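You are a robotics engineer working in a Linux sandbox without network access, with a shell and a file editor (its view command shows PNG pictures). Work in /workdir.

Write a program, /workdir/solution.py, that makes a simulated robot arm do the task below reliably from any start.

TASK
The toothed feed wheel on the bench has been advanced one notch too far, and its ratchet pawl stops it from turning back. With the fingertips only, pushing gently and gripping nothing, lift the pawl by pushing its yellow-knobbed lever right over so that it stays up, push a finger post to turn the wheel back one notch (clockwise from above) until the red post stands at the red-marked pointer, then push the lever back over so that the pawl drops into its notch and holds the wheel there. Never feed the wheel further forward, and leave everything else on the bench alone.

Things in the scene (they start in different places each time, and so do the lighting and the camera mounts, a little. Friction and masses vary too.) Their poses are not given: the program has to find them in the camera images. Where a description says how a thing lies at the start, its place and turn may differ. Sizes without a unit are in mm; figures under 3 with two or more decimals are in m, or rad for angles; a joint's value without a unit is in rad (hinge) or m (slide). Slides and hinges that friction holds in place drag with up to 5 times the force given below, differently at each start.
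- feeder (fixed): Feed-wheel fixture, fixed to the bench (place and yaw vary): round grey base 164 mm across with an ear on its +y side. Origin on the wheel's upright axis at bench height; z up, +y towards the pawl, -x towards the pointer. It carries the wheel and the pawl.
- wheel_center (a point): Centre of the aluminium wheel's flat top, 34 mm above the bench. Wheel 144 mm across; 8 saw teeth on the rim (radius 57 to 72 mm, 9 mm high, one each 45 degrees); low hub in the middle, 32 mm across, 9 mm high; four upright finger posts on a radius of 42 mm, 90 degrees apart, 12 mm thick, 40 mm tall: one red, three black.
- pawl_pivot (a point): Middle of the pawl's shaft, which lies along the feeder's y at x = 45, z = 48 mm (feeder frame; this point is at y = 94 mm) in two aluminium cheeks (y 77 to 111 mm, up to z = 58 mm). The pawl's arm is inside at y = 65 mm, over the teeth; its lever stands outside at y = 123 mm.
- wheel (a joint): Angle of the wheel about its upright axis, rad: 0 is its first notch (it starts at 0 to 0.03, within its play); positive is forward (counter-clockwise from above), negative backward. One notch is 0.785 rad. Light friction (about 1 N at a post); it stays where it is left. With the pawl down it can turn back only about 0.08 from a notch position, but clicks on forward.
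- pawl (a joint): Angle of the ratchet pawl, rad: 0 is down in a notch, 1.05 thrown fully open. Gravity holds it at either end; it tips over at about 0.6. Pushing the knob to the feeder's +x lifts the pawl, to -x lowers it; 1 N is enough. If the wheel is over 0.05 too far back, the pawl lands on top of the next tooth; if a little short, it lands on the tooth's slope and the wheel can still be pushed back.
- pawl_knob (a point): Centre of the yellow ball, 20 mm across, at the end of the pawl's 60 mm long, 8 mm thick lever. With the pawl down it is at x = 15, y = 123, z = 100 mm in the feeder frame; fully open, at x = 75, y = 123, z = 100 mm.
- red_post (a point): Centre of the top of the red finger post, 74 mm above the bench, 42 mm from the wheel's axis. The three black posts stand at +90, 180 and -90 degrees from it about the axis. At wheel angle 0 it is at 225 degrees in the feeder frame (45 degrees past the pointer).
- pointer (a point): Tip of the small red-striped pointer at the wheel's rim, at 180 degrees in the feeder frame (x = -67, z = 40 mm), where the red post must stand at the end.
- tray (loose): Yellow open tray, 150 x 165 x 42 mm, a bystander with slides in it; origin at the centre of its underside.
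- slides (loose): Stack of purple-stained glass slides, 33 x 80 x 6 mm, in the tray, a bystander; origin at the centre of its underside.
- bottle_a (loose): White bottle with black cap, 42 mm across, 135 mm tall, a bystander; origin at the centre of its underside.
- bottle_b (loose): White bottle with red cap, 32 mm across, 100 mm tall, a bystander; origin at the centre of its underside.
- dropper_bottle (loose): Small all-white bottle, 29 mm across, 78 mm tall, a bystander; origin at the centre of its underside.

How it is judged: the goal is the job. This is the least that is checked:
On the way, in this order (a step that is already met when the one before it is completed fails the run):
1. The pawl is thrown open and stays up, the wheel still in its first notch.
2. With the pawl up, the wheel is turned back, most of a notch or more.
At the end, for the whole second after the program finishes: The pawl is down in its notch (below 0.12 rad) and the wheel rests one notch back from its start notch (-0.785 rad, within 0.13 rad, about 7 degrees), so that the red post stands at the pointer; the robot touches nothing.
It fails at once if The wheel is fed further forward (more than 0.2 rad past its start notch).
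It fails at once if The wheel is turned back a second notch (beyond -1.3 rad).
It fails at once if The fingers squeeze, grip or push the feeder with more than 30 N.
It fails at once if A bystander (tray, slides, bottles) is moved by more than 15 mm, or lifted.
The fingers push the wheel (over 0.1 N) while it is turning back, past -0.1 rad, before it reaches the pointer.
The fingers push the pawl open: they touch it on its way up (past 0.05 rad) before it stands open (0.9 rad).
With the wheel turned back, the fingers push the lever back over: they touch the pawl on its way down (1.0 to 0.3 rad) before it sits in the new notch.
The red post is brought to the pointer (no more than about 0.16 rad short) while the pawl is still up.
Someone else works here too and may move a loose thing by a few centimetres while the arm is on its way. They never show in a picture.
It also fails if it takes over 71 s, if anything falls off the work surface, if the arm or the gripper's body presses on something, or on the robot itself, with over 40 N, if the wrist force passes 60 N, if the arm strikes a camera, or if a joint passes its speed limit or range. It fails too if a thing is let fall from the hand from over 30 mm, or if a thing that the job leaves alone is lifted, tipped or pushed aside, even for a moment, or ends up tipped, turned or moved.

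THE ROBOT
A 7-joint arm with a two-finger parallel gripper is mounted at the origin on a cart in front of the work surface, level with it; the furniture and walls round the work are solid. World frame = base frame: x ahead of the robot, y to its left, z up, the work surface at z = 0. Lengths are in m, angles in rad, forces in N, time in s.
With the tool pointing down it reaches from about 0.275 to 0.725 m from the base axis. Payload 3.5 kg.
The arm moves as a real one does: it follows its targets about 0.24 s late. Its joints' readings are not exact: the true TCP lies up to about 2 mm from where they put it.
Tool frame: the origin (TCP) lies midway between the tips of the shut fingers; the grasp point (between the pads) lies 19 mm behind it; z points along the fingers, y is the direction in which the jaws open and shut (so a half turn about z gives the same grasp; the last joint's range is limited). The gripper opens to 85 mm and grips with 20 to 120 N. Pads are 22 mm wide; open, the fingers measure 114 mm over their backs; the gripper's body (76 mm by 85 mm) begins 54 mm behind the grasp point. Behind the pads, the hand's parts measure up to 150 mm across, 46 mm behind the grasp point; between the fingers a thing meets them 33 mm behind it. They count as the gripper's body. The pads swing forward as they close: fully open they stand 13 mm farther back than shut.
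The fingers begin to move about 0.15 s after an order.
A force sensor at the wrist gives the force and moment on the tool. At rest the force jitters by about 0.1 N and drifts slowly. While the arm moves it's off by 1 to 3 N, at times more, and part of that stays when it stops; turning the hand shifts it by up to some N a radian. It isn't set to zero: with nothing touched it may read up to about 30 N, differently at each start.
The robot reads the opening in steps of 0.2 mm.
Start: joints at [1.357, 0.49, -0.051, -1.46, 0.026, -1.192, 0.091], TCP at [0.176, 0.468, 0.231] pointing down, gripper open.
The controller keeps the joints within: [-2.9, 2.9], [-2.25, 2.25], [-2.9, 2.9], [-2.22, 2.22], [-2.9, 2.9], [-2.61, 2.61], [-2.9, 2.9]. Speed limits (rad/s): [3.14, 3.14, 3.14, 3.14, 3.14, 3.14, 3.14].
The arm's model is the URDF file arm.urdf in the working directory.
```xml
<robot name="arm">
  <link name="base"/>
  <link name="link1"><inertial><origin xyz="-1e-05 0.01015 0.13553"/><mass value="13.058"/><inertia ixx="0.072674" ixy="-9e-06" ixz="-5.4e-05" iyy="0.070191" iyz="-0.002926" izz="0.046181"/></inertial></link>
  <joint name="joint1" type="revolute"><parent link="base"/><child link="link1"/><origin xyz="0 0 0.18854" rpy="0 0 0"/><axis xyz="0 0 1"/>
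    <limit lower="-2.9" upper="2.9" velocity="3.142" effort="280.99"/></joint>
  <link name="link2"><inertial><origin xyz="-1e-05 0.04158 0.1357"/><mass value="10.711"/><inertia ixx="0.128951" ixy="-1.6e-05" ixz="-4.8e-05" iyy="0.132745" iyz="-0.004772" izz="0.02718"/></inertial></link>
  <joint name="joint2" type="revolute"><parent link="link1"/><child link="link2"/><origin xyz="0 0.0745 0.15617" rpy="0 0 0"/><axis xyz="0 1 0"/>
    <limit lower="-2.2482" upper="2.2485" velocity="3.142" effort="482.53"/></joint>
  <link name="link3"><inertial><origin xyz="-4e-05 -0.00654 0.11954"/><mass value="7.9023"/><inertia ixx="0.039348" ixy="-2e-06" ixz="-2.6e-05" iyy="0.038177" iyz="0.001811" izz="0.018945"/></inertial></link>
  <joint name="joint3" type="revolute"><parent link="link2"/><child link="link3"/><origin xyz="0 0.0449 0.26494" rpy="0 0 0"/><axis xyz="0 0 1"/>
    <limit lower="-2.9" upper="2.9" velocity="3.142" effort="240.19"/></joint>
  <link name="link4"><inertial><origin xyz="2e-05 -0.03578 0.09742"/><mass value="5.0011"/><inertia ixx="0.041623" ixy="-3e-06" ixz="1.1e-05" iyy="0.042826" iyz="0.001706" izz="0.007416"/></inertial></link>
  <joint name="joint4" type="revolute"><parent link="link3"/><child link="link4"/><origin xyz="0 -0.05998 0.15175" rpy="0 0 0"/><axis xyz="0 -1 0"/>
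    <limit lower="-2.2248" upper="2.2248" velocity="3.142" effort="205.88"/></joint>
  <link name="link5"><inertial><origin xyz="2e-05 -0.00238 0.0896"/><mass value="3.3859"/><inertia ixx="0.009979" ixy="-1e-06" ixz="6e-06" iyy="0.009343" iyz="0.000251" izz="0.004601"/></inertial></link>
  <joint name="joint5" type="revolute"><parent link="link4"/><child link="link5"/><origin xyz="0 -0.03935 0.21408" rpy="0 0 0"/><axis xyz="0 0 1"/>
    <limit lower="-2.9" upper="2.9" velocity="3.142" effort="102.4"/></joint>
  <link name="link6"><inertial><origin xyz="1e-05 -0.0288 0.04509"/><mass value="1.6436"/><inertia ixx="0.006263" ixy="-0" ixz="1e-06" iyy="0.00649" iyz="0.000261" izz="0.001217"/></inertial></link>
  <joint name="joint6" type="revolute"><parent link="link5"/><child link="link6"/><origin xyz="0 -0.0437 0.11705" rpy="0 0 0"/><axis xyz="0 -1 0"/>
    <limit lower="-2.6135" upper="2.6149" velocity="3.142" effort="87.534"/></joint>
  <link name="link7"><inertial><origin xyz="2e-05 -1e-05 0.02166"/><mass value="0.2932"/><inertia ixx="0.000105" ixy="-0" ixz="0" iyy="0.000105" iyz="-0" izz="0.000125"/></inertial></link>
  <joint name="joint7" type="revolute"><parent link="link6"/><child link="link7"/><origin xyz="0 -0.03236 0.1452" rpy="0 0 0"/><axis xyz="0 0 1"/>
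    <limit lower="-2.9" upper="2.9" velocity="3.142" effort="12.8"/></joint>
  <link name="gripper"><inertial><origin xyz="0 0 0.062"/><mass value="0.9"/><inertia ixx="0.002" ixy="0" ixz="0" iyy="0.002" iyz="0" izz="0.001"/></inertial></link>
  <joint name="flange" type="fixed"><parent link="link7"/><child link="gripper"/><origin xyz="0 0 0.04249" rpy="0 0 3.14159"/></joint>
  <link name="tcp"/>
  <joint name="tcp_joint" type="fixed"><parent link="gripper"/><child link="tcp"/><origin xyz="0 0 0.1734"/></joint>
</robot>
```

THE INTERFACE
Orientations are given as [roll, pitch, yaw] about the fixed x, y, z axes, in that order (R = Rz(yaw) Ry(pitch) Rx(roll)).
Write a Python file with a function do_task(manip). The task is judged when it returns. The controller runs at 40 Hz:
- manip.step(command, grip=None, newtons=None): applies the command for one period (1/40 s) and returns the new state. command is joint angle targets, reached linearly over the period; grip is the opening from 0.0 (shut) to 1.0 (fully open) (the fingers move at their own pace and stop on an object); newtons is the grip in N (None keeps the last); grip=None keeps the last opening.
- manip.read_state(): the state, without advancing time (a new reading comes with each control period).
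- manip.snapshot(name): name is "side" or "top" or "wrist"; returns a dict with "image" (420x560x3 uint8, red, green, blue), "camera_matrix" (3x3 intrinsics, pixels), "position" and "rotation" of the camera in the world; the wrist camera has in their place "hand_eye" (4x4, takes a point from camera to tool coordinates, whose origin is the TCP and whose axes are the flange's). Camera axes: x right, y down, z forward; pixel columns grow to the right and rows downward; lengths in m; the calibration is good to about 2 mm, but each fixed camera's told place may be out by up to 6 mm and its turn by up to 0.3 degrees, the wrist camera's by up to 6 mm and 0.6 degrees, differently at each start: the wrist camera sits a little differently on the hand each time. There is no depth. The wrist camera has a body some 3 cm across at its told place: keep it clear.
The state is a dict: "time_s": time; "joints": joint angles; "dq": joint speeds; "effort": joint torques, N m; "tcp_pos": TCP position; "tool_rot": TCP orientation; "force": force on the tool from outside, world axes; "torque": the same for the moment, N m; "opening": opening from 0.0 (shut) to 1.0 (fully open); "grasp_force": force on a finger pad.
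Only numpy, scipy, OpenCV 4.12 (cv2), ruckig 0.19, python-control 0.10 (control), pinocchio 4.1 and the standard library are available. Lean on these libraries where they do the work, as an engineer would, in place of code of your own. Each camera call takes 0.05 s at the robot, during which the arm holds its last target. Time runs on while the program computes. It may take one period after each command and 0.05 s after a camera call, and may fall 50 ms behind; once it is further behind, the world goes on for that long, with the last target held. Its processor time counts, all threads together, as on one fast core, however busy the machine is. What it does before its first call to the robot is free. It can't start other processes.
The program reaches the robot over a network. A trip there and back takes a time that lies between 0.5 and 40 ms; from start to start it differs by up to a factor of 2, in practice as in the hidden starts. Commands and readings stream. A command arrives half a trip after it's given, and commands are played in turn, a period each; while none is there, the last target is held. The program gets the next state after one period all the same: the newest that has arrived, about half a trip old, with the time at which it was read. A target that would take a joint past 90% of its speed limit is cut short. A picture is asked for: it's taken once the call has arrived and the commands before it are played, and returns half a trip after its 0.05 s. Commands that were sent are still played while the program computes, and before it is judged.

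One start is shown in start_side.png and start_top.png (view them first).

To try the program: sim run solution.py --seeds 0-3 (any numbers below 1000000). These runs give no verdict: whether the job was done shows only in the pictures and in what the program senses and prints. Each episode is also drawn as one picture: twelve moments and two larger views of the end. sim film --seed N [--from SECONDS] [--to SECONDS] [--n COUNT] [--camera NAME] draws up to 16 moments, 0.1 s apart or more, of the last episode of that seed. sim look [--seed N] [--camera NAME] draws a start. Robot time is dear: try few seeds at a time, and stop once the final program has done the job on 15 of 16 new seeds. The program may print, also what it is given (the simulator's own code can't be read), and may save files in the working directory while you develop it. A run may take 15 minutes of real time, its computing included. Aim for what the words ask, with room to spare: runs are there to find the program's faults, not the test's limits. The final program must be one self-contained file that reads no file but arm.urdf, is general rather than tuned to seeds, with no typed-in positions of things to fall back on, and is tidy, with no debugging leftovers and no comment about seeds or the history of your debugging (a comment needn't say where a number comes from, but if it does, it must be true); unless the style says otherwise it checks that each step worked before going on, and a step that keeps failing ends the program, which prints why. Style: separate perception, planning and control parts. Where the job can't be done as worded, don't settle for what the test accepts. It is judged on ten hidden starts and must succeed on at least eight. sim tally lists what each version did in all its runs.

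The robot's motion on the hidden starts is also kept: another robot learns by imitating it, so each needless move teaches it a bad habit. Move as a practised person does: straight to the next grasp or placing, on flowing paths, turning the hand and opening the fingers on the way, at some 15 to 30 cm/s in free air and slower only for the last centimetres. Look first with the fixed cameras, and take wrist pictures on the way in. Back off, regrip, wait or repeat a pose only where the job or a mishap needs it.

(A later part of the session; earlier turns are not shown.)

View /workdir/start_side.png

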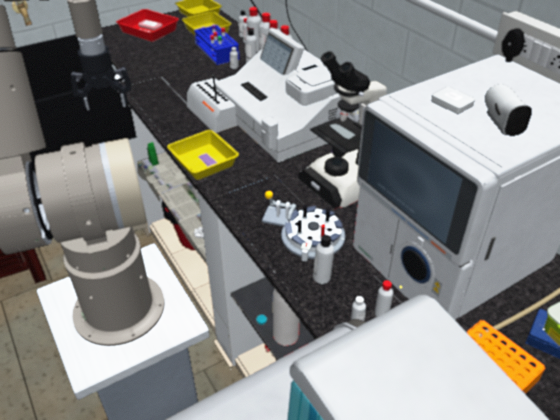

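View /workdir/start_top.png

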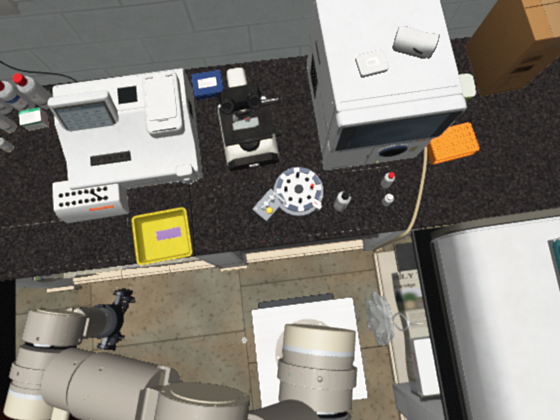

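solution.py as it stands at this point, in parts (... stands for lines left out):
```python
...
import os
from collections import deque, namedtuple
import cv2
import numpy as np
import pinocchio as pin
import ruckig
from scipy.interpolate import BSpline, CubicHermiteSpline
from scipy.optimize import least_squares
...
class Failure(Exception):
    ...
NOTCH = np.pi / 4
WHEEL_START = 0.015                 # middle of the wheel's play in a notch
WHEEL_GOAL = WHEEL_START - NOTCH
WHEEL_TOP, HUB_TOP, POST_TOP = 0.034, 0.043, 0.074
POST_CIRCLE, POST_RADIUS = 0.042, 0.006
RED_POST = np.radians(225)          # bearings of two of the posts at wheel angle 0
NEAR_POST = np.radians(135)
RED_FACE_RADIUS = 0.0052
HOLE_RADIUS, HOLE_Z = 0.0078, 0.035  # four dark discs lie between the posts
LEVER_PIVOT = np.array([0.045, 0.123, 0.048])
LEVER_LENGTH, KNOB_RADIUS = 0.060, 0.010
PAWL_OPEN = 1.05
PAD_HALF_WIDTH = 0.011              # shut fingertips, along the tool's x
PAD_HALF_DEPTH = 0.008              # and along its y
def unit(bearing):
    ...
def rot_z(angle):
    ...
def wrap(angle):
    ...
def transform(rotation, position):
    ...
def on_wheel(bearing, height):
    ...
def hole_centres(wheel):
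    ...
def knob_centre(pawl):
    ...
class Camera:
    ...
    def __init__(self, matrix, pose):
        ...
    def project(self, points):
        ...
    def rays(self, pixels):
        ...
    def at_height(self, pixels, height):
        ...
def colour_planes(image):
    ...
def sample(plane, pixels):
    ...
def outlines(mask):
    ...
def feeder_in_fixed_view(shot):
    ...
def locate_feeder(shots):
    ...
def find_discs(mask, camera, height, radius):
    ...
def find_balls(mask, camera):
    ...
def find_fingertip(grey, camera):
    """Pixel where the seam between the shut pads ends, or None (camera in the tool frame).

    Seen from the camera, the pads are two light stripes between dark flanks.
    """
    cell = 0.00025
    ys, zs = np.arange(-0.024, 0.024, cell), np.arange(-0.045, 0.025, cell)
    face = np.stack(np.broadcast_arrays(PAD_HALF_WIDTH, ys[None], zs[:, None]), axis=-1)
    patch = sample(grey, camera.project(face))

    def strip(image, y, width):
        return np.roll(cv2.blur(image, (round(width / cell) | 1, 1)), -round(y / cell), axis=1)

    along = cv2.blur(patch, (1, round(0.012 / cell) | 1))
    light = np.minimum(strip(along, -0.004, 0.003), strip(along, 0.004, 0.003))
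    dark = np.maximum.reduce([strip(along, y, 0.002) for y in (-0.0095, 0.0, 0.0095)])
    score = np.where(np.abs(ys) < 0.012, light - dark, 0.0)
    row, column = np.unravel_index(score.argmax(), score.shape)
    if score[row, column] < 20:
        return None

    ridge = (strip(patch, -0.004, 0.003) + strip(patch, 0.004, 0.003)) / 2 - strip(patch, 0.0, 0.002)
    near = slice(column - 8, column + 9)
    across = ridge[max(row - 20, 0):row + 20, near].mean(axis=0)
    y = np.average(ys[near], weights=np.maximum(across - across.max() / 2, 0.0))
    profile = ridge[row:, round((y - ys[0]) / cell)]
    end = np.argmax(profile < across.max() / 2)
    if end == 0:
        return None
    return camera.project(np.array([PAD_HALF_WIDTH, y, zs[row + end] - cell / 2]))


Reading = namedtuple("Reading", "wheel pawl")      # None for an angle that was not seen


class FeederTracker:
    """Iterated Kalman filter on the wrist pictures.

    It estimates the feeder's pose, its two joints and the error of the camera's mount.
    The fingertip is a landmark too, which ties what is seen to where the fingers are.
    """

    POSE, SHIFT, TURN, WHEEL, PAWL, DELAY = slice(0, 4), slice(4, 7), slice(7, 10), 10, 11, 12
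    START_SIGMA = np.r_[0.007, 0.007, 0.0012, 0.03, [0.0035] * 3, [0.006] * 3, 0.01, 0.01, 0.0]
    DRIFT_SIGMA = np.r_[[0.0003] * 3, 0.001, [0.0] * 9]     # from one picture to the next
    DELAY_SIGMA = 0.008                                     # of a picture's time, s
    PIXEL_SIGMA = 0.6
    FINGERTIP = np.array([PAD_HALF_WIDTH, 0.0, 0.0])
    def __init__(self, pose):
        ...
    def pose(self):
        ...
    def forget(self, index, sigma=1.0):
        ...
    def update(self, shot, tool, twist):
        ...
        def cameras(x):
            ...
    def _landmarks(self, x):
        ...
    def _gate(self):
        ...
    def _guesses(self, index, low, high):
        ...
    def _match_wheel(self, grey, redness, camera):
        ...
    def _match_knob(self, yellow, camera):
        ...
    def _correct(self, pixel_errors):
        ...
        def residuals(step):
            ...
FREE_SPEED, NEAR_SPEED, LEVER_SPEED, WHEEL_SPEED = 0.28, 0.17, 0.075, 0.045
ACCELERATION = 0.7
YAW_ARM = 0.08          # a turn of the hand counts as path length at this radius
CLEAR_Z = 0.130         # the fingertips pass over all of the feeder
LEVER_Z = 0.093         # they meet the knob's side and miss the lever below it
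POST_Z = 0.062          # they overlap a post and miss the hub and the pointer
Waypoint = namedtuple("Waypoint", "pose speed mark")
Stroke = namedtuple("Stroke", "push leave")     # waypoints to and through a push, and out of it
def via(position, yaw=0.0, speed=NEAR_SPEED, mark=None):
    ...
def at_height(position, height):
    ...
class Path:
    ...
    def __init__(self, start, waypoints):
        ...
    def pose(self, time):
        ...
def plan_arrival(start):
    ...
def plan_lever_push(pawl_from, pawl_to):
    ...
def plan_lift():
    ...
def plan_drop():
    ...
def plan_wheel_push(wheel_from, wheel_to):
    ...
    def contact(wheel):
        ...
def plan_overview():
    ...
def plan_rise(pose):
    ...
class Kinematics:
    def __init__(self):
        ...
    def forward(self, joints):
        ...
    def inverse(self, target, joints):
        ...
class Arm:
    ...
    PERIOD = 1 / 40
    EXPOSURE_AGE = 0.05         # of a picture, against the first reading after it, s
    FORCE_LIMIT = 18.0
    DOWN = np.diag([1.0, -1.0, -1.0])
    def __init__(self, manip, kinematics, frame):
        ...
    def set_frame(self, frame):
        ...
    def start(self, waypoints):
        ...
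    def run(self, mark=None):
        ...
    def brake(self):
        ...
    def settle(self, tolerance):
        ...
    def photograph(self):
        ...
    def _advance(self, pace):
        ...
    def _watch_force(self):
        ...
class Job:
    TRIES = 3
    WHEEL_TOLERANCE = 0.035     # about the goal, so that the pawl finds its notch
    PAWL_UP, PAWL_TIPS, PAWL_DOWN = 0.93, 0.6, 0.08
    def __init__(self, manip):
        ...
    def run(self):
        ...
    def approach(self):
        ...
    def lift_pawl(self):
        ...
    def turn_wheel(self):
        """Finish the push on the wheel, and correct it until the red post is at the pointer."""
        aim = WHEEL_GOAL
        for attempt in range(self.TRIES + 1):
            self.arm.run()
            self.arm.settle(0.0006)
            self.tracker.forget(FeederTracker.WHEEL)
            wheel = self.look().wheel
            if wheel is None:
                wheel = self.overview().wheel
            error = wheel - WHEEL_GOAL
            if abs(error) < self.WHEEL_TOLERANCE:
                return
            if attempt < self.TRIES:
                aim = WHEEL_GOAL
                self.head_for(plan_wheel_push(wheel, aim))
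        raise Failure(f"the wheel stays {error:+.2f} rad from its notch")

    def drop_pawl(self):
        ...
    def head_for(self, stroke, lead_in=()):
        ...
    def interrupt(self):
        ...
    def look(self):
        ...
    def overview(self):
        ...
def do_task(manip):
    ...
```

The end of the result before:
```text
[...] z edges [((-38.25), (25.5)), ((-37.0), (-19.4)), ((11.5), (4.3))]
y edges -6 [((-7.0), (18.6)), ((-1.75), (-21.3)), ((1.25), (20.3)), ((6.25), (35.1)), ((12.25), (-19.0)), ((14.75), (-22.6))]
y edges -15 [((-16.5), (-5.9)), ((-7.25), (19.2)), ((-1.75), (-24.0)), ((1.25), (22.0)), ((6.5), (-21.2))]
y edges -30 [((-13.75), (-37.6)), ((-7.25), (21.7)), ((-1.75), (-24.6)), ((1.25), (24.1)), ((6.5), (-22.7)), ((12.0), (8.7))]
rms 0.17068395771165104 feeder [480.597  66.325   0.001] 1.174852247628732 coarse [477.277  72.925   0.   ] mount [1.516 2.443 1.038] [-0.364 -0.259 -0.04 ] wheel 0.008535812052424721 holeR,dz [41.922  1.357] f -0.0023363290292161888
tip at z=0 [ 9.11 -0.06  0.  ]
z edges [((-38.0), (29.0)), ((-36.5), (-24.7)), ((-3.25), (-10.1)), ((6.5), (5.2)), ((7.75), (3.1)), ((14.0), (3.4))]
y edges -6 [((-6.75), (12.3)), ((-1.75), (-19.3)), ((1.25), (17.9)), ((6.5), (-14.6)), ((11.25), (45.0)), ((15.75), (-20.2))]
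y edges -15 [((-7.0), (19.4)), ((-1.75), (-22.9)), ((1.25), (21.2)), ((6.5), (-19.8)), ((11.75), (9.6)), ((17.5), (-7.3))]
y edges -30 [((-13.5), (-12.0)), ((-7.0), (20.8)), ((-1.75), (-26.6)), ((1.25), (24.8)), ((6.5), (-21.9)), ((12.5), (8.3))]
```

```bash
cd /workdir; python - <<'E'
s=open('solution.py').read()
s=s.replace("FINGERTIP = np.array([PAD_HALF_WIDTH, 0.0, 0.0])","FINGERTIP = np.array([PAD_HALF_WIDTH, 0.0, -0.0033])    # where the pads are seen to end")
a=s.index("        aim = WHEEL_GOAL\n        for attempt"); b=s.index("        raise Failure(f\"the wheel stays")
s=s[:a]+'''        backwards, allowance = True, {True: 0.0, False: 0.0}
        for _ in range(self.TRIES + 1):
            self.arm.run()
            self.arm.settle(0.0006)
            self.tracker.forget(FeederTracker.WHEEL)
            wheel = self.look().wheel
            if wheel is None:
                wheel = self.overview().wheel
            error = wheel - WHEEL_GOAL
            if abs(error) < self.WHEEL_TOLERANCE:
                return
            if abs(error) < 0.15:       # the finger carried the post: allow for what it missed by
                allowance[backwards] -= error
            backwards = bool(error > 0)
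            self.head_for(plan_wheel_push(wheel + allowance[backwards], WHEEL_GOAL + allowance[backwards]))
'''+s[b:]
open('solution.py','w').write(s)
E
cat > dev/wrap.py <<'E'

import pickle, time
_do=do_task
def do_task(manip):
    np.set_printoptions(precision=3,suppress=True,linewidth=170)
    L=dict(steps=[],shots=[],looks=[])
    class M:
        def step(s,q,grip=None,newtons=None):
            st=manip.step(q,grip,newtons); L['steps'].append((np.array(q),st)); return st
        def read_state(s): return manip.read_state()
        def snapshot(s,n):
            r=manip.snapshot(n); L['shots'].append((n,len(L['steps']),r,manip.read_state())); return r
    up=FeederTracker.update
    def u(self,shot,tool,tw):
        t=time.process_time(); r=up(self,shot,tool,tw); dt=time.process_time()-t
        L['looks'].append((tool,tw,r,self.state.copy()))
        print('t=%.2f'%L['steps'][-1][1]['time_s'],np.array(r,float),(self.state[:7]*1e3).round(1),'delay %.0f v %.0f cpu %.0f'%(self.state[12]*1e3,np.linalg.norm(tw[:3])*1e3,dt*1e3)); return r
    FeederTracker.update=u
    try: _do(M())
    finally: pickle.dump(L,open(f'/workdir/dev/log_{time.time_ns()}.pkl','wb'))
E
cat > dev/go.sh <<'E'
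cd /workdir; mkdir -p dev/old; mv dev/log_*.pkl dev/old 2>/dev/null; cat solution.py $2 dev/wrap.py > dev/run.py; sim run dev/run.py --seeds $1
E
python - <<'E'
import sys; sys.path.insert(0,'/workdir')
from solution import *
np.set_printoptions(precision=3,suppress=True,linewidth=170)
p=np.array([.2,.5,.225,.3]); out=[]
for s,lead in ((plan_lift(),plan_arrival(p)),(plan_wheel_push(WHEEL_START,WHEEL_GOAL),[]),(plan_drop(),[]),(Stroke(plan_overview(),[]),[])):
    P=Path(p,out+lead+s.push); out=s.leave; p=P.poses[-1]; print(P.duration,P.marks)
    for t in np.arange(0,P.duration,.15): print('  ',round(t,2),(P.pose(t)*1e3).round(0),round(np.linalg.norm(P.pose(t+.01)[:3]-P.pose(t)[:3])*1e5))
E
```

```text
3.347840136061593 {'first view': np.float64(1.8003072647134446), 'last view': np.float64(2.2285258381206745)}
   0.0 [200. 500. 225. 300.] 60
   0.15 [196. 492. 225. 293.] 60
   0.3 [184. 473. 224. 276.] 219
   0.45 [165. 439. 223. 246.] 279
   0.6 [145. 403. 221. 212.] 279
   0.75 [124. 367. 219. 178.] 279
   0.9 [103. 330. 216. 144.] 279
   1.05 [ 83. 294. 212. 108.] 279
   1.2 [ 62. 258. 207.  73.] 279
   1.35 [ 41. 222. 200.  40.] 280
   1.5 [ 22. 188. 192.  16.] 251
   1.65 [  5. 158. 184.   3.] 214
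   1.8 [ -9. 136. 173.   0.] 170
   1.95 [-18. 124. 155.   0.] 157
   2.1 [-22. 123. 131.   0.] 149
   2.25 [-22. 123. 112.   0.] 105
   2.4 [-20. 123.  98.   0.] 77
   2.55 [-11. 123.  93.   0.] 75
   2.7 [  0. 123.  93.   0.] 75
   2.85 [ 12. 123.  93.   0.] 75
   3.0 [ 23. 123.  93.   0.] 75
   3.15 [ 34. 123.  93.   0.] 75
   3.3 [ 44. 123.  93.   0.] 22
2.7336929946089294 {'view': np.float64(0.9724595054738184)}
   0.0 [ 45. 123.  93.   0.] 19
   0.15 [ 41. 123. 100.   0.] 108
   0.3 [ 30. 118. 115.  20.] 135
   0.45 [ 14. 102. 122.  81.] 166
   0.6 [ -2.  83. 122. 152.] 166
   0.75 [-18.  64. 119. 223.] 166
   0.9 [-33.  45. 115. 294.] 166
   1.05 [-48.  28. 106. 360.] 152
   1.2 [-55.  19.  91. 391.] 119
   1.35 [-55.  19.  75. 393.] 87
   1.5 [-53.  20.  65. 393.] 59
   1.65 [-47.  23.  62. 383.] 43
   1.8 [-43.  27.  62. 340.] 34
   1.95 [-39.  30.  62. 284.] 34
   2.1 [-36.  33.  62. 228.] 34
   2.25 [-31.  36.  62. 172.] 33
   2.4 [-27.  39.  62. 115.] 33
   2.55 [-22.  41.  62.  58.] 33
   2.7 [-18.  42.  62.   4.] 10
2.3956468725652265 {'last view': np.float64(1.3604343885062566)}
   0.0 [-18.  42.  62.   0.] 12
   0.15 [-22.  42.  68.   0.] 109
   0.3 [-24.  42.  91.   0.] 170
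   0.45 [-21.  44. 114.   0.] 132
   0.6 [ -7.  55. 128.   0.] 199
   0.75 [ 21.  77. 137.   0.] 280
   0.9 [ 56.  99. 140.   0.] 260
   1.05 [ 88. 114. 138.   0.] 200
   1.2 [107. 121. 130.   0.] 104
   1.35 [112. 123. 115.   0.] 112
   1.5 [111. 123. 100.   0.] 85
   1.65 [103. 123.  93.   0.] 75
   1.8 [ 92. 123.  93.   0.] 75
   1.95 [ 81. 123.  93.   0.] 75
   2.1 [ 70. 123.  93.   0.] 75
   2.25 [ 58. 123.  93.   0.] 75
0.7762456882547734 {}
   0.0 [ 51. 123.  93.   0.] 6
   0.15 [ 55. 123. 100.   0.] 109
   0.3 [ 55. 120. 120.   0.] 161
   0.45 [ 41. 114. 140.   0.] 170
   0.6 [ 24. 106. 154.   0.] 120
   0.75 [ 15. 103. 160.   0.] 13
```

```bash
bash /workdir/dev/go.sh 0-1
```

```text
seed 0: ran (12.44 s)
  peaks (forces smoothed over 0.04 s; joint_speed as a share of its limit): {'wrist_N': 9.1, 'joint_speed': 0.25}
  printed:
    t=2.08 [0.019 0.001] [468.2 -23.4  -0.5 735.2   3.7  -3.6  -1.6] delay -1 v 228 cpu 30
    t=2.60 [0.019 0.001] [467.8 -22.1  -0.5 736.2   3.3  -3.6  -1.2] delay -1 v 145 cpu 26
    t=4.74 [0.019 1.056] [467.2 -22.8  -0.1 733.7   2.4  -3.7   0.3] delay -7 v 165 cpu 15
    t=7.58 [-0.775    nan] [467.3 -23.2  -0.  733.1   2.4  -3.8   0.5] delay 0 v 0 cpu 23
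    t=11.13 [-0.775  0.003] [467.2 -22.9  -0.1 733.9   2.6  -4.    0.9] delay 2 v 16 cpu 15
    Done: the pawl is down (0.00 rad), the wheel at -0.775 rad.
seed 1: ran (14.12 s)
  peaks (forces smoothed over 0.04 s; joint_speed as a share of its limit): {'wrist_N': 4.49, 'joint_speed': 0.27}
  printed:
    t=1.94 [ 0.011 -0.002] [ 481.7   65.7   -0.3 1174.6    2.2    2.8   -0.7] delay -1 v 228 cpu 28
    t=2.43 [ 0.009 -0.002] [ 481.1   67.    -0.3 1173.9    2.     2.9   -0.6] delay -2 v 147 cpu 19
    t=4.59 [0.008   nan] [ 480.9   66.4   -0.1 1172.7    1.5    2.8   -0.2] delay -1 v 163 cpu 20
    t=6.21 [0.007 1.055] [ 480.8   66.7   -0.1 1174.2    1.5    2.8    0. ] delay -1 v 18 cpu 20
    t=9.28 [-0.782    nan] [ 480.9   66.2    0.1 1174.1    1.6    2.7    0.3] delay -0 v 3 cpu 24
    t=12.82 [-0.786  0.001] [ 481.    66.3    0.1 1173.8    1.7    2.7    0.2] delay 1 v 17 cpu 18
    Done: the pawl is down (0.00 rad), the wheel at -0.786 rad.
seed 0 drawn, picture: /workdir/pics/film_6_0.png
seed 1 drawn, picture: /workdir/pics/film_6_1.png
2 run
```

View /workdir/pics/film_6_0.png

```bash
cd /workdir; cat > dev/show.py <<'E'
import glob,pickle,cv2,sys,numpy as np
rows=[]
for f in sorted(glob.glob('dev/log_*.pkl')):
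    L=pickle.load(open(f,'rb')); ims=[s[2]['image'] for s in L['shots'] if s[0]=='wrist'][:6]
    ims+= [ims[0]*0]*(6-len(ims)); rows.append(np.hstack([cv2.resize(i,None,fx=.6,fy=.6,interpolation=cv2.INTER_AREA) for i in ims]))
cv2.imwrite('dev/m.png',np.vstack(rows)[...,::-1])
E
cat > dev/trace.py <<'E'
import glob,pickle,sys; sys.path.insert(0,'.')
from solution import *
np.set_printoptions(precision=1,suppress=True,linewidth=170)
L=pickle.load(open(sorted(glob.glob('dev/log_*.pkl'))[int(sys.argv[1])],'rb')); x=L['looks'][-1][3]; k=Kinematics(); f0=L['steps'][0][1]['force']
for q,s in L['steps'][::int(sys.argv[2])]:
    c=k.forward(q)[0].translation; v=k.forward(s['joints'])[1]@s['dq']; R=rot_z(-x[3])
    print('%.2f'%s['time_s'],R@(c-x[:3])*1e3,R@(s['tcp_pos']-x[:3])*1e3,'v %.0f'%(np.linalg.norm(v[:3])*1e3),R@(s['force']-f0))
E
python dev/show.py; python dev/trace.py 0 4
```

View /workdir/dev/m.png

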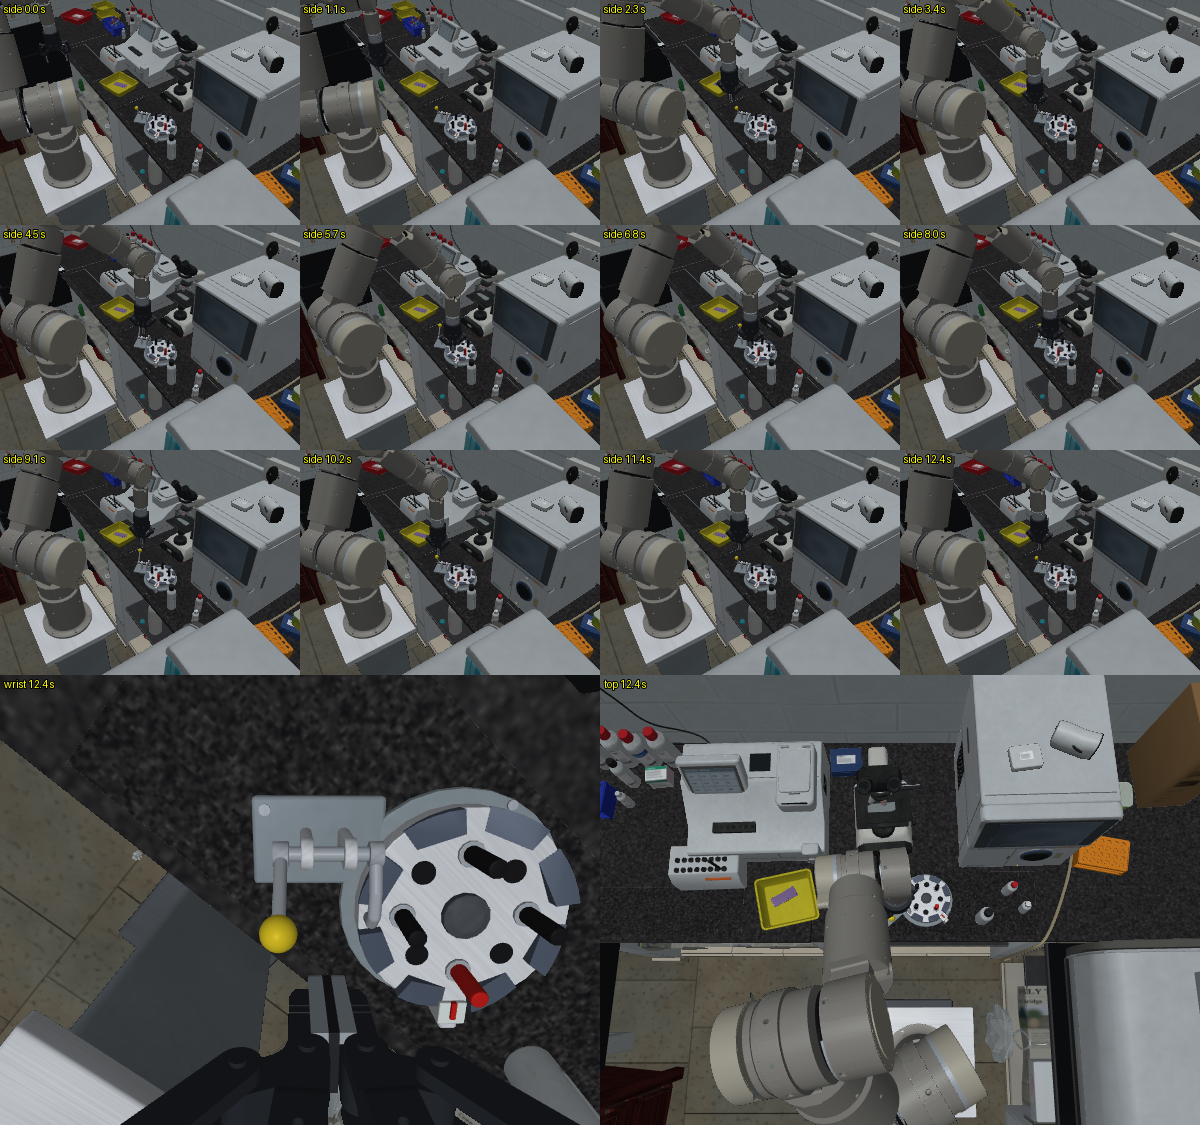

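```text
Traceback (most recent call last):
  File "/workdir/dev/show.py", line 4, in <module>
    L=pickle.load(open(f,'rb')); ims=[s[2]['image'] for s in L['shots'] if s[0]=='wrist'][:6]
ModuleNotFoundError: No module named 'program'
Traceback (most recent call last):
  File "/workdir/dev/trace.py", line 4, in <module>
    L=pickle.load(open(sorted(glob.glob('dev/log_*.pkl'))[int(sys.argv[1])],'rb')); x=L['looks'][-1][3]; k=Kinematics(); f0=L['steps'][0][1]['force']
ModuleNotFoundError: No module named 'program'
```

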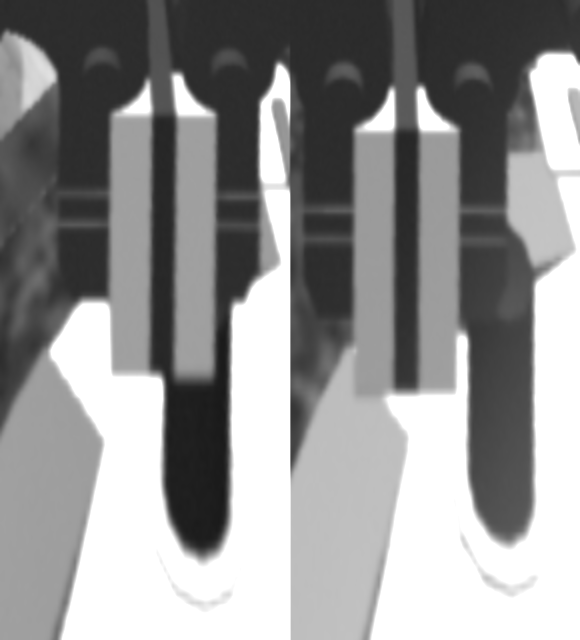

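```bash
cd /workdir; cat > dev/program.py <<'E'
from collections import namedtuple
Reading = namedtuple("Reading", "wheel pawl")
E
python dev/show.py; python dev/trace.py 0 4;  python dev/trace.py 1 4 | sed -n 20,100p
```

View /workdir/dev/m.png

```text
0.14 [108.1 557.4 225.4] [108.5 558.9 225.4] v 3 [0. 0. 0.]
0.24 [106.5 551.5 225.2] [108.5 558.8 225.4] v 2 [-0.1  0.1  0.2]
0.34 [103.6 541.5 224.9] [107.6 557.1 223.9] v 45 [-0.   1.  -0.3]
0.44 [ 98.5 523.3 224.4] [105.6 551.9 223.5] v 75 [-0.2  0.7  0.1]
0.54 [ 91.5 498.7 223.5] [103.2 541.7 224.1] v 137 [-0.1  1.2 -1. ]
0.64 [ 83.8 471.9 222.5] [ 99.1 525.2 224.2] v 201 [0.6 1.6 0.2]
0.74 [ 76.2 445.1 221.2] [ 93.3 503.7 223.6] v 242 [-1.5  1.1 -0.2]
0.84 [ 68.6 418.4 219.8] [ 86.7 479.2 222.9] v 262 [-0.5 -0.  -0.1]
0.94 [ 61.  391.6 218.1] [ 79.7 453.4 222. ] v 271 [-1.  -0.1 -0.8]
1.04 [ 53.4 364.9 216.1] [ 72.4 427.1 220.7] v 275 [0.5 0.4 0.4]
1.14 [ 45.9 338.2 213.7] [ 65.  400.6 219.2] v 277 [0.5 0.4 0. ]
1.24 [ 38.3 311.6 211. ] [ 57.5 374.  217.3] v 277 [-0.1  1.  -0.2]
1.34 [ 30.7 285.  207.7] [ 50.  347.4 215. ] v 277 [-0.1  0.8 -1.3]
1.44 [ 23.2 258.5 203.7] [ 42.5 320.9 212.4] v 277 [-0.6 -0.8 -0.3]
1.54 [ 15.7 232.  199.2] [ 35.  294.5 209.3] v 273 [ 0.3  0.9 -0.4]
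1.64 [  8.5 206.7 194.4] [ 27.9 268.1 206.5] v 276 [ 0.4 -0.3  1.6]
1.74 [  1.8 183.3 189.3] [ 20.5 242.1 202.3] v 271 [ 0.4 -0.1  0.1]
1.84 [ -4.4 162.4 183.5] [ 13.2 217.  197.6] v 258 [ 0.1 -0.4 -0.3]
1.94 [ -9.9 144.6 176.5] [  6.4 193.5 192.5] v 241 [ 0.8 -1.1 -0.2]
2.11 [-14.8 131.5 166.9] [ -4.8 159.6 182.4] v 192 [-0.1 -0.9 -0.2]
2.21 [-18.4 124.2 154.4] [ -9.3 145.8 177.2] v 140 [-0.7  0.4  0.5]
2.31 [-20.9 122.  137.8] [-12.9 135.2 169.7] v 134 [0.4 0.1 1. ]
2.41 [-21.8 122.  122.8] [-16.2 127.8 158.4] v 145 [ 0.2 -0.8  0. ]
2.51 [-21.8 122.  110.9] [-18.8 124.1 144.4] v 146 [-0.9 -0.3 -0.7]
2.67 [-21.1 122.4 101.2] [-21.4 122.  123.5] v 92 [-0.  -0.  -0.8]
2.77 [-17.3 123.2  94.6] [-21.  121.5 114.7] v 90 [ 0.4 -0.3 -0.8]
2.88 [-10.2 123.2  92.8] [-19.8 122.2 105.9] v 84 [-0.3 -0.4 -0.4]
2.98 [ -2.7 123.2  92.6] [-17.6 123.3  99.1] v 63 [-0.1 -0.3 -0.4]
3.08 [  4.8 123.2  92.6] [-13.  123.6  95.3] v 73 [ 0.1  0.3 -0.1]
3.17 [ 12.3 123.2  92.6] [ -5.  122.4  94. ] v 76 [-1.9  0.1  1.5]
3.27 [ 19.8 123.3  92.6] [  2.3 122.9  93.3] v 74 [-1.  -0.2  1. ]
3.38 [ 27.3 123.3  92.6] [  9.9 123.   92.9] v 75 [-1.1 -0.2  0.1]
3.48 [ 34.8 123.3  92.6] [ 17.4 123.2  92.7] v 74 [-0.3  0.1 -0. ]
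3.58 [ 42.2 123.3  92.6] [ 24.8 123.2  92.6] v 74 [-0.4 -0.3 -0.1]
3.67 [ 45.5 123.3  92.6] [ 32.2 123.3  92.6] v 73 [-0.5  0.1 -0.1]
3.77 [ 43.6 123.3  95.6] [ 38.7 123.3  92.5] v 51 [ 0.2 -0.4  0. ]
3.88 [ 38.4 122.6 104.6] [ 41.7 123.5  93. ] v 17 [ 0.5 -0.1 -0.4]
3.98 [ 30.8 118.  114.6] [ 40.7 124.5  95. ] v 49 [ 0.1  0.2 -1.4]
4.08 [ 20.6 107.9 120.2] [ 38.5 123.  102.8] v 106 [ 0.3 -0.2  0.2]
4.17 [  9.6  95.6 121.8] [ 33.8 117.3 111.8] v 130 [-0.1 -0.3  0.4]
4.28 [ -1.2  83.  121.5] [ 24.6 108.3 117.7] v 160 [0.2 0.1 0.7]
4.38 [-11.8  70.4 120. ] [ 14.2  97.1 120.8] v 150 [0.  1.1 0.1]
4.47 [-22.3  57.8 117.6] [  3.4  86.  121.6] v 161 [ 0.7  0.4 -0.6]
4.58 [-32.6  45.3 114.1] [ -7.2  73.9 121. ] v 163 [ 0.2  0.2 -0.5]
4.74 [-42.5  33.2 108.9] [-24.6  53.2 117.3] v 161 [-0.4 -0.9  0. ]
4.84 [-51.1  23.6 101. ] [-32.7  43.3 115.2] v 107 [-0.3  0.1  0.1]
4.94 [-54.6  19.5  90.7] [-39.5  34.  111.6] v 127 [ 0.3 -0.4  0.8]
5.04 [-55.   19.1  80. ] [-46.2  26.3 105. ] v 118 [-0.7 -0.5 -0.2]
5.14 [-54.8  19.1  71.3] [-50.6  21.5  96.1] v 106 [-1.5  0.2 -1.3]
5.24 [-53.2  19.8  64.6] [-52.8  19.3  85.9] v 106 [-0.5 -0.9  0. ]
5.34 [-49.   21.7  62.1] [-53.5  19.6  76.2] v 86 [-0.3  0.1 -0.2]
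5.44 [-45.3  24.   62. ] [-52.4  20.4  69.2] v 58 [-0.3  0.3 -0.3]
5.54 [-42.7  26.6  62. ] [-50.5  21.5  65.3] v 47 [-0.5 -0.3  0. ]
5.64 [-40.5  29.1  62. ] [-47.5  24.9  63.1] v 37 [-4.1 -1.2  3.9]
5.74 [-38.   31.5  62. ] [-45.8  26.9  62.6] v 30 [-6.8  0.1  5.8]
5.84 [-35.4  33.6  62. ] [-43.4  29.3  62.1] v 37 [-7.5  1.3  4.7]
5.94 [-32.7  35.6  62. ] [-40.8  31.8  61.8] v 36 [-6.8  1.9  4.6]
6.04 [-29.9  37.3  62. ] [-38.1  34.1  61.6] v 35 [-6.8  2.4  4.3]
6.14 [-26.9  38.8  62. ] [-35.4  36.2  61.5] v 35 [-6.8  3.3  3.9]
6.24 [-23.8  40.1  62. ] [-32.5  38.2  61.5] v 35 [-6.8  3.6  3.4]
6.34 [-20.7  41.2  62. ] [-29.5  39.9  61.4] v 35 [-6.3  3.6  3.1]
6.44 [-17.8  42.   62. ] [-26.4  41.4  61.3] v 34 [-5.9  4.   2.3]
6.54 [-17.5  42.1  62. ] [-23.2  42.6  61.2] v 33 [-5.8  3.9  2.4]
6.64 [-17.5  42.1  62. ] [-20.6  43.3  61.2] v 19 [-4.6  3.6  2.1]
6.74 [-17.5  42.1  62. ] [-19.4  43.7  61.2] v 8 [-4.6  3.6  2. ]
6.84 [-17.5  42.1  62. ] [-18.9  43.9  61.2] v 4 [-4.6  3.4  1.5]
6.94 [-17.5  42.1  62. ] [-18.6  44.   61.2] v 2 [-4.5  3.5  1.4]
7.04 [-17.5  42.1  62. ] [-18.5  44.   61.2] v 1 [-4.5  3.4  1.3]
7.14 [-17.5  42.1  62. ] [-18.5  44.   61.2] v 0 [-4.5  3.4  1.3]
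7.24 [-17.5  42.1  62. ] [-18.4  44.1  61.2] v 0 [-4.4  3.4  1.1]
7.34 [-17.5  42.1  62. ] [-18.4  44.1  61.2] v 0 [-4.5  3.3  1.1]
7.44 [-17.5  42.1  62. ] [-18.4  44.1  61.2] v 0 [-4.6  3.4  1.1]
7.60 [-17.8  42.1  62.2] [-18.4  44.1  61.2] v 0 [-4.6  3.4  1.2]
7.70 [-21.1  41.8  66.3] [-18.4  44.1  61.2] v 1 [-4.3  3.4  1. ]
7.80 [-24.   41.8  78.1] [-18.5  43.9  61.5] v 15 [-1.2  1.  -2. ]
7.90 [-24.5  41.8  95. ] [-19.9  43.3  66.2] v 86 [ 0.8  0.5 -0.5]
8.00 [-22.2  43.  111.5] [-23.5  42.9  76.9] v 135 [-1.1  0.2 -0.7]
8.10 [-15.8  47.6 122.3] [-23.2  42.2  91.5] v 150 [-0.2 -0.3  0.3]
8.20 [ -3.4  57.4 130.2] [-20.6  43.4 105.5] v 136 [-0.7  0.2  0.3]
8.30 [ 15.6  72.3 135.8] [-14.9  47.7 116.9] v 144 [-0.6 -1.1  0.1]
8.40 [ 38.3  88.3 138.9] [ -3.9  56.2 125.8] v 191 [-1.  -0.8  0.9]
8.50 [ 61.7 101.7 139.9] [ 12.4  68.3 132.4] v 229 [-0.3 -0.1 -0.1]
8.60 [ 82.9 111.5 138.7] [ 32.2  80.5 138.2] v 252 [-0.5 -1.1  0.1]
8.70 [ 99.7 118.1 135. ] [ 53.7  93.3 140.3] v 245 [-0.6 -0.4  0.5]
8.80 [109.  121.5 128.4] [ 74.  103.9 139.8] v 211 [ 0.9  0.  -0.3]
8.90 [112.  122.7 118. ] [ 90.6 111.7 136.8] v 159 [ 0.2 -0.3  0. ]
9.00 [112.  122.7 107.1] [100.9 117.2 130.4] v 118 [-0.1  0.   0.9]
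9.10 [110.5 122.7  98.3] [106.1 119.5 120.7] v 106 [-0.1  0.2 -0.2]
9.20 [105.2 122.7  93.8] [109.6 120.1 111.5] v 91 [ 0.4 -0.8 -0.3]
9.30 [ 97.7 122.7  93.1] [109.1 121.5 103.1] v 82 [ 0.3 -0.2 -0.8]
9.40 [ 90.2 122.7  93.1] [104.7 122.7  97.7] v 63 [-0.4  0.1  0.1]
9.50 [ 82.7 122.7  93.1] [ 99.1 124.3  93.8] v 74 [ 0.   0.5 -0.8]
9.60 [ 75.2 122.7  93.1] [ 92.8 123.5  93.3] v 62 [ 1.9 -0.7  2. ]
9.70 [ 67.7 122.7  93.1] [ 85.6 122.8  93.6] v 78 [ 1.  -0.2  0.5]
9.80 [ 60.2 122.7  93.1] [ 78.  122.7  93.4] v 76 [ 0.5 -0.   0.4]
9.90 [ 53.3 122.7  93.1] [ 70.5 122.7  93.3] v 75 [ 0.   0.4 -0.2]
10.00 [ 51.6 122.7  93.2] [ 63.1 122.6  93.3] v 72 [ 0.2  0.3 -0.5]
10.10 [ 54.1 122.7  97.8] [ 57.1 122.6  93.3] v 44 [-0.1 -0.3 -0.1]
10.20 [ 56.8 121.9 109.4] [ 54.9 122.6  94.3] v 25 [-0.4  0.2 -0.8]
10.30 [ 53.5 119.3 123.9] [ 53.5 123.2  98.2] v 65 [-0.9  0.  -0.9]
10.40 [ 44.2 114.8 137.3] [ 54.3 121.8 107.8] v 121 [ 0.4  0.6 -0.3]
10.50 [ 32.3 109.7 148.3] [ 52.3 119.2 120.4] v 139 [ 0.3 -0.5  0.6]
10.60 [ 21.4 105.3 156. ] [ 46.  115.6 133.1] v 155 [-0.  -0.3 -0.1]
10.70 [ 15.7 103.1 159.5] [ 37.3 110.3 144.6] v 149 [ 0.4 -1.1  1.3]
10.80 [ 14.9 102.8 160. ] [ 27.1 106.6 152.1] v 107 [-1.5 -0.5  0.4]
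10.90 [ 14.9 102.8 160. ] [ 20.8 104.5 156.3] v 52 [-0.2 -0.7  0. ]
11.00 [ 14.9 102.8 160. ] [ 17.9 103.7 158.1] v 23 [ 0.  -0.3 -0.4]
2.12 [-20.9 122.4 143.5] [ -6.1 135.9 172.7] v 143 [0.1 0.1 0.1]
2.22 [-22.2 122.1 127.5] [-13.3 128.4 162.9] v 145 [-0.  -1.1 -0.1]
2.32 [-22.4 122.1 114.6] [-17.7 124.4 149.4] v 149 [ 0.3 -0.9  0.5]
2.48 [-22.1 122.2 104.3] [-21.7 122.2 127.1] v 107 [ 0.1 -0.4 -1. ]
2.58 [-19.  123.1  96.2] [-22.1 121.5 118. ] v 90 [ 0.4 -0.2  0.1]
2.68 [-12.7 123.2  93. ] [-20.9 121.8 108.9] v 91 [-0.5 -0.5  0.3]
2.78 [ -5.2 123.2  92.6] [-18.5 122.7 101.2] v 69 [0.2 0.3 0.4]
2.88 [  2.3 123.2  92.6] [-15.4 123.9  96.2] v 62 [-0.7  0.7 -0.4]
2.98 [  9.8 123.2  92.6] [ -8.3 123.5  94.3] v 87 [-0.4  0.3 -0.3]
3.08 [ 17.3 123.2  92.6] [ -0.2 122.6  93.6] v 82 [-1.5 -0.3  0.8]
3.18 [ 24.8 123.2  92.6] [  7.6 123.2  93. ] v 77 [-0.7 -0.1  0.5]
3.28 [ 32.3 123.2  92.6] [ 15.  123.2  92.8] v 73 [-0.1 -0.3  0.1]
3.38 [ 39.8 123.2  92.6] [ 22.4 123.2  92.6] v 74 [-0.8 -0.3 -0. ]
3.48 [ 44.9 123.2  92.6] [ 29.8 123.2  92.6] v 75 [ 0.1 -0.4 -0.2]
3.58 [ 45.  123.2  93.4] [ 36.9 123.2  92.5] v 63 [ 0.1 -0.  -0.7]
3.68 [ 41.4 123.1  99.3] [ 41.3 123.3  92.6] v 25 [ 0.4 -0.1 -0.7]
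3.78 [ 34.7 120.8 110.3] [ 42.  123.8  93.7] v 23 [ 0.7 -0.4 -0.4]
3.88 [ 26.  113.6 118. ] [ 40.2 124.7  98.3] v 84 [ 0.3  0.5 -0.8]
3.98 [ 15.  101.8 121.3] [ 35.6 120.9 107.1] v 124 [ 0.5  0.8 -0.3]
4.08 [  4.1  89.3 121.8] [ 27.7 113.1 114.6] v 151 [0.3 0.3 0.3]
4.18 [ -6.6  76.7 120.8] [ 17.7 103.2 118.9] v 142 [-0.2  0.2  0.3]
4.28 [-17.2  64.1 118.9] [  7.6  92.3 120.6] v 156 [ 0.4 -0.1 -0.1]
4.38 [-27.6  51.5 116. ] [ -2.9  80.4 120.8] v 160 [0.5 0.1 0.6]
4.48 [-37.8  39.2 111.8] [-13.   67.7 120.6] v 163 [ 0.5 -0.1  0.7]
4.64 [-47.1  28.2 105.5] [-29.8  49.5 116.4] v 137 [-0.4 -1.5  0.1]
4.74 [-51.6  23.1 100.1] [-37.2  40.3 113.2] v 125 [ 0.6 -0.8  0.3]
4.84 [-52.4  22.1  98.5] [-44.4  32.2 108.7] v 102 [ 0.2 -0.7  0. ]
4.94 [-52.2  22.4 102. ] [-49.4  27.1 104.5] v 61 [-0.3 -0.6 -0.1]
5.04 [-49.5  25.6 111.4] [-51.3  24.8 102.4] v 17 [-0.1  0.1 -0.3]
5.14 [-42.2  34.4 122.6] [-51.1  24.3 103.8] v 38 [ 0.1 -0.9 -0.3]
5.24 [-33.3  45.1 131.4] [-48.5  27.6 110.1] v 109 [ 0.6 -0.4 -1.1]
5.34 [-23.8  56.4 138.6] [-42.9  33.1 119.5] v 136 [-1.  -0.4 -0. ]
5.44 [-14.1  68.1 144.9] [-35.1  41.9 128.1] v 151 [ 0.1 -0.7 -0.3]
5.54 [ -4.2  79.9 150.4] [-26.1  52.  135.7] v 159 [ 0.1 -1.1  0.6]
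5.64 [  5.7  91.7 155.3] [-16.4  62.8 142.6] v 162 [ 0.5 -0.9 -0.3]
5.74 [ 12.5  99.8 158.5] [ -6.6  74.2 148.6] v 161 [ 0.5  0.3 -0.2]
5.84 [ 15.  102.9 159.6] [  2.5  85.1 153.6] v 135 [ 0.4 -0.1  0.2]
5.94 [ 15.2 103.1 159.7] [  9.2  93.5 157. ] v 87 [ 0.3  0.4 -0.1]
6.04 [ 15.2 103.1 159.7] [ 12.7  98.4 158.8] v 44 [-0.1 -0.2  0.4]
6.21 [ 15.2 103.1 159.7] [ 14.4 101.6 159.5] v 9 [0.1 0.1 0.1]
6.31 [ 12.3  99.9 157.8] [ 14.7 102.2 159.6] v 3 [ 0.   0.1 -0. ]
6.41 [  7.2  93.7 154.4] [ 14.3 101.9 159.6] v 15 [0.5 0.4 0.1]
6.51 [ -2.   82.6 148. ] [ 12.4  98.5 159.3] v 58 [-0.1 -0.2  0.4]
6.61 [-11.6  71.2 141. ] [  8.6  92.7 156. ] v 106 [ 0.4  0.7 -0.5]
6.71 [-21.   59.8 133.7] [  1.1  84.  150.8] v 140 [-1.5  0.5  1.2]
6.81 [-30.3  48.7 125.9] [ -7.4  73.7 144.5] v 153 [ 0.4  0.4 -1. ]
6.91 [-39.2  38.  117.3] [-16.4  62.8 137.6] v 160 [-0.2  0.5 -0.5]
7.01 [-47.   28.7 108.1] [-25.5  51.8 130. ] v 163 [-0.2  0.4 -0.2]
7.11 [-52.8  21.7  97.6] [-34.4  41.4 121.6] v 158 [1.  0.6 0.5]
7.21 [-54.6  19.6  86.6] [-42.2  31.9 112.5] v 146 [-0.3 -0.  -0.5]
7.31 [-54.6  19.6  77.1] [-48.1  24.9 102.5] v 125 [-0.9 -0.4  0.2]
7.41 [-54.2  19.7  68.9] [-51.4  21.3  92.1] v 109 [-0.7 -0.5  0.3]
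7.51 [-51.8  20.7  63.2] [-52.9  20.3  81.9] v 96 [-0.6 -0.4  0.3]
7.61 [-47.4  22.8  61.8] [-53.1  20.3  73.4] v 74 [-0.2 -0.2 -0.7]
7.71 [-44.1  25.2  61.8] [-52.   20.7  67.6] v 46 [-0.2 -0.6 -0.2]
7.81 [-41.7  27.8  61.8] [-48.3  22.4  64.5] v 63 [0.1 0.  0.4]
7.91 [-39.4  30.2  61.8] [-45.1  24.7  63.2] v 25 [-2.9  0.1  2.4]
8.01 [-36.9  32.5  61.8] [-43.1  27.   62.7] v 35 [-3.1  0.3  3.2]
8.11 [-34.2  34.6  61.8] [-40.6  29.8  62.1] v 38 [-1.9 -1.   2.4]
8.21 [-31.5  36.4  61.8] [-38.2  32.6  61.7] v 35 [-0.9 -1.4  0.6]
8.31 [-28.6  38.1  61.8] [-35.7  34.8  61.6] v 32 [-2.5  0.5  2.7]
8.41 [-25.6  39.5  61.8] [-33.1  36.7  61.4] v 34 [-2.8  0.1  2.6]
8.51 [-22.5  40.7  61.8] [-30.2  38.6  61.4] v 34 [-2.8  0.7  2.1]
8.61 [-19.3  41.7  61.8] [-27.3  40.2  61.3] v 33 [-2.3  1.3  1.7]
8.71 [-17.4  42.3  61.8] [-24.3  41.6  61.2] v 33 [-2.9  1.2  1.8]
8.81 [-17.4  42.3  61.8] [-21.3  42.7  61.2] v 28 [-2.3  1.   1.7]
8.91 [-17.4  42.3  61.8] [-19.3  43.2  61.2] v 13 [-2.6  2.4  0. ]
9.01 [-17.4  42.3  61.8] [-18.4  43.1  61.3] v 8 [-2.4  2.1 -1.2]
9.11 [-17.4  42.3  61.8] [-18.   42.8  61.5] v 5 [-2.6  1.7 -1.2]
9.28 [-17.4  42.3  61.8] [-17.6  42.5  61.7] v 2 [-2.3  1.9 -1.2]
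9.38 [-20.1  42.1  64.5] [-17.5  42.4  61.7] v 1 [-2.5  1.8 -1.2]
9.47 [-23.5  42.   74.4] [-17.6  42.2  62. ] v 6 [-0.4 -0.2 -0.4]
9.57 [-24.6  42.   90.7] [-19.   43.   64.7] v 65 [ 0.8  0.  -0.3]
9.68 [-23.2  42.6 108. ] [-22.   43.4  73.9] v 125 [-0.1 -0.3 -1.1]
9.78 [-17.9  46.3 119.8] [-23.7  42.   87.9] v 150 [-1.  -0.4  0.5]
9.88 [ -7.2  54.7 128.4] [-22.   42.3 102.4] v 139 [-0.4 -0.8  0.7]
9.97 [ 10.2  68.4 134.5] [-17.3  45.7 114.5] v 139 [-0.7 -0.5 -0. ]
10.07 [ 32.4  84.7 138.3] [ -7.3  53.6 123.8] v 183 [-0.4 -1.3  0.3]
10.18 [ 55.9  99.1 139.8] [  8.   65.2 130.9] v 228 [-0.  -0.4  0.8]
10.28 [ 77.7 109.7 139.2] [ 27.4  78.7 135.7] v 248 [-1.1 -0.9  0.9]
10.38 [ 96.  117.1 136.2] [ 47.9  91.  139. ] v 237 [-0.4 -0.4  0.2]
```

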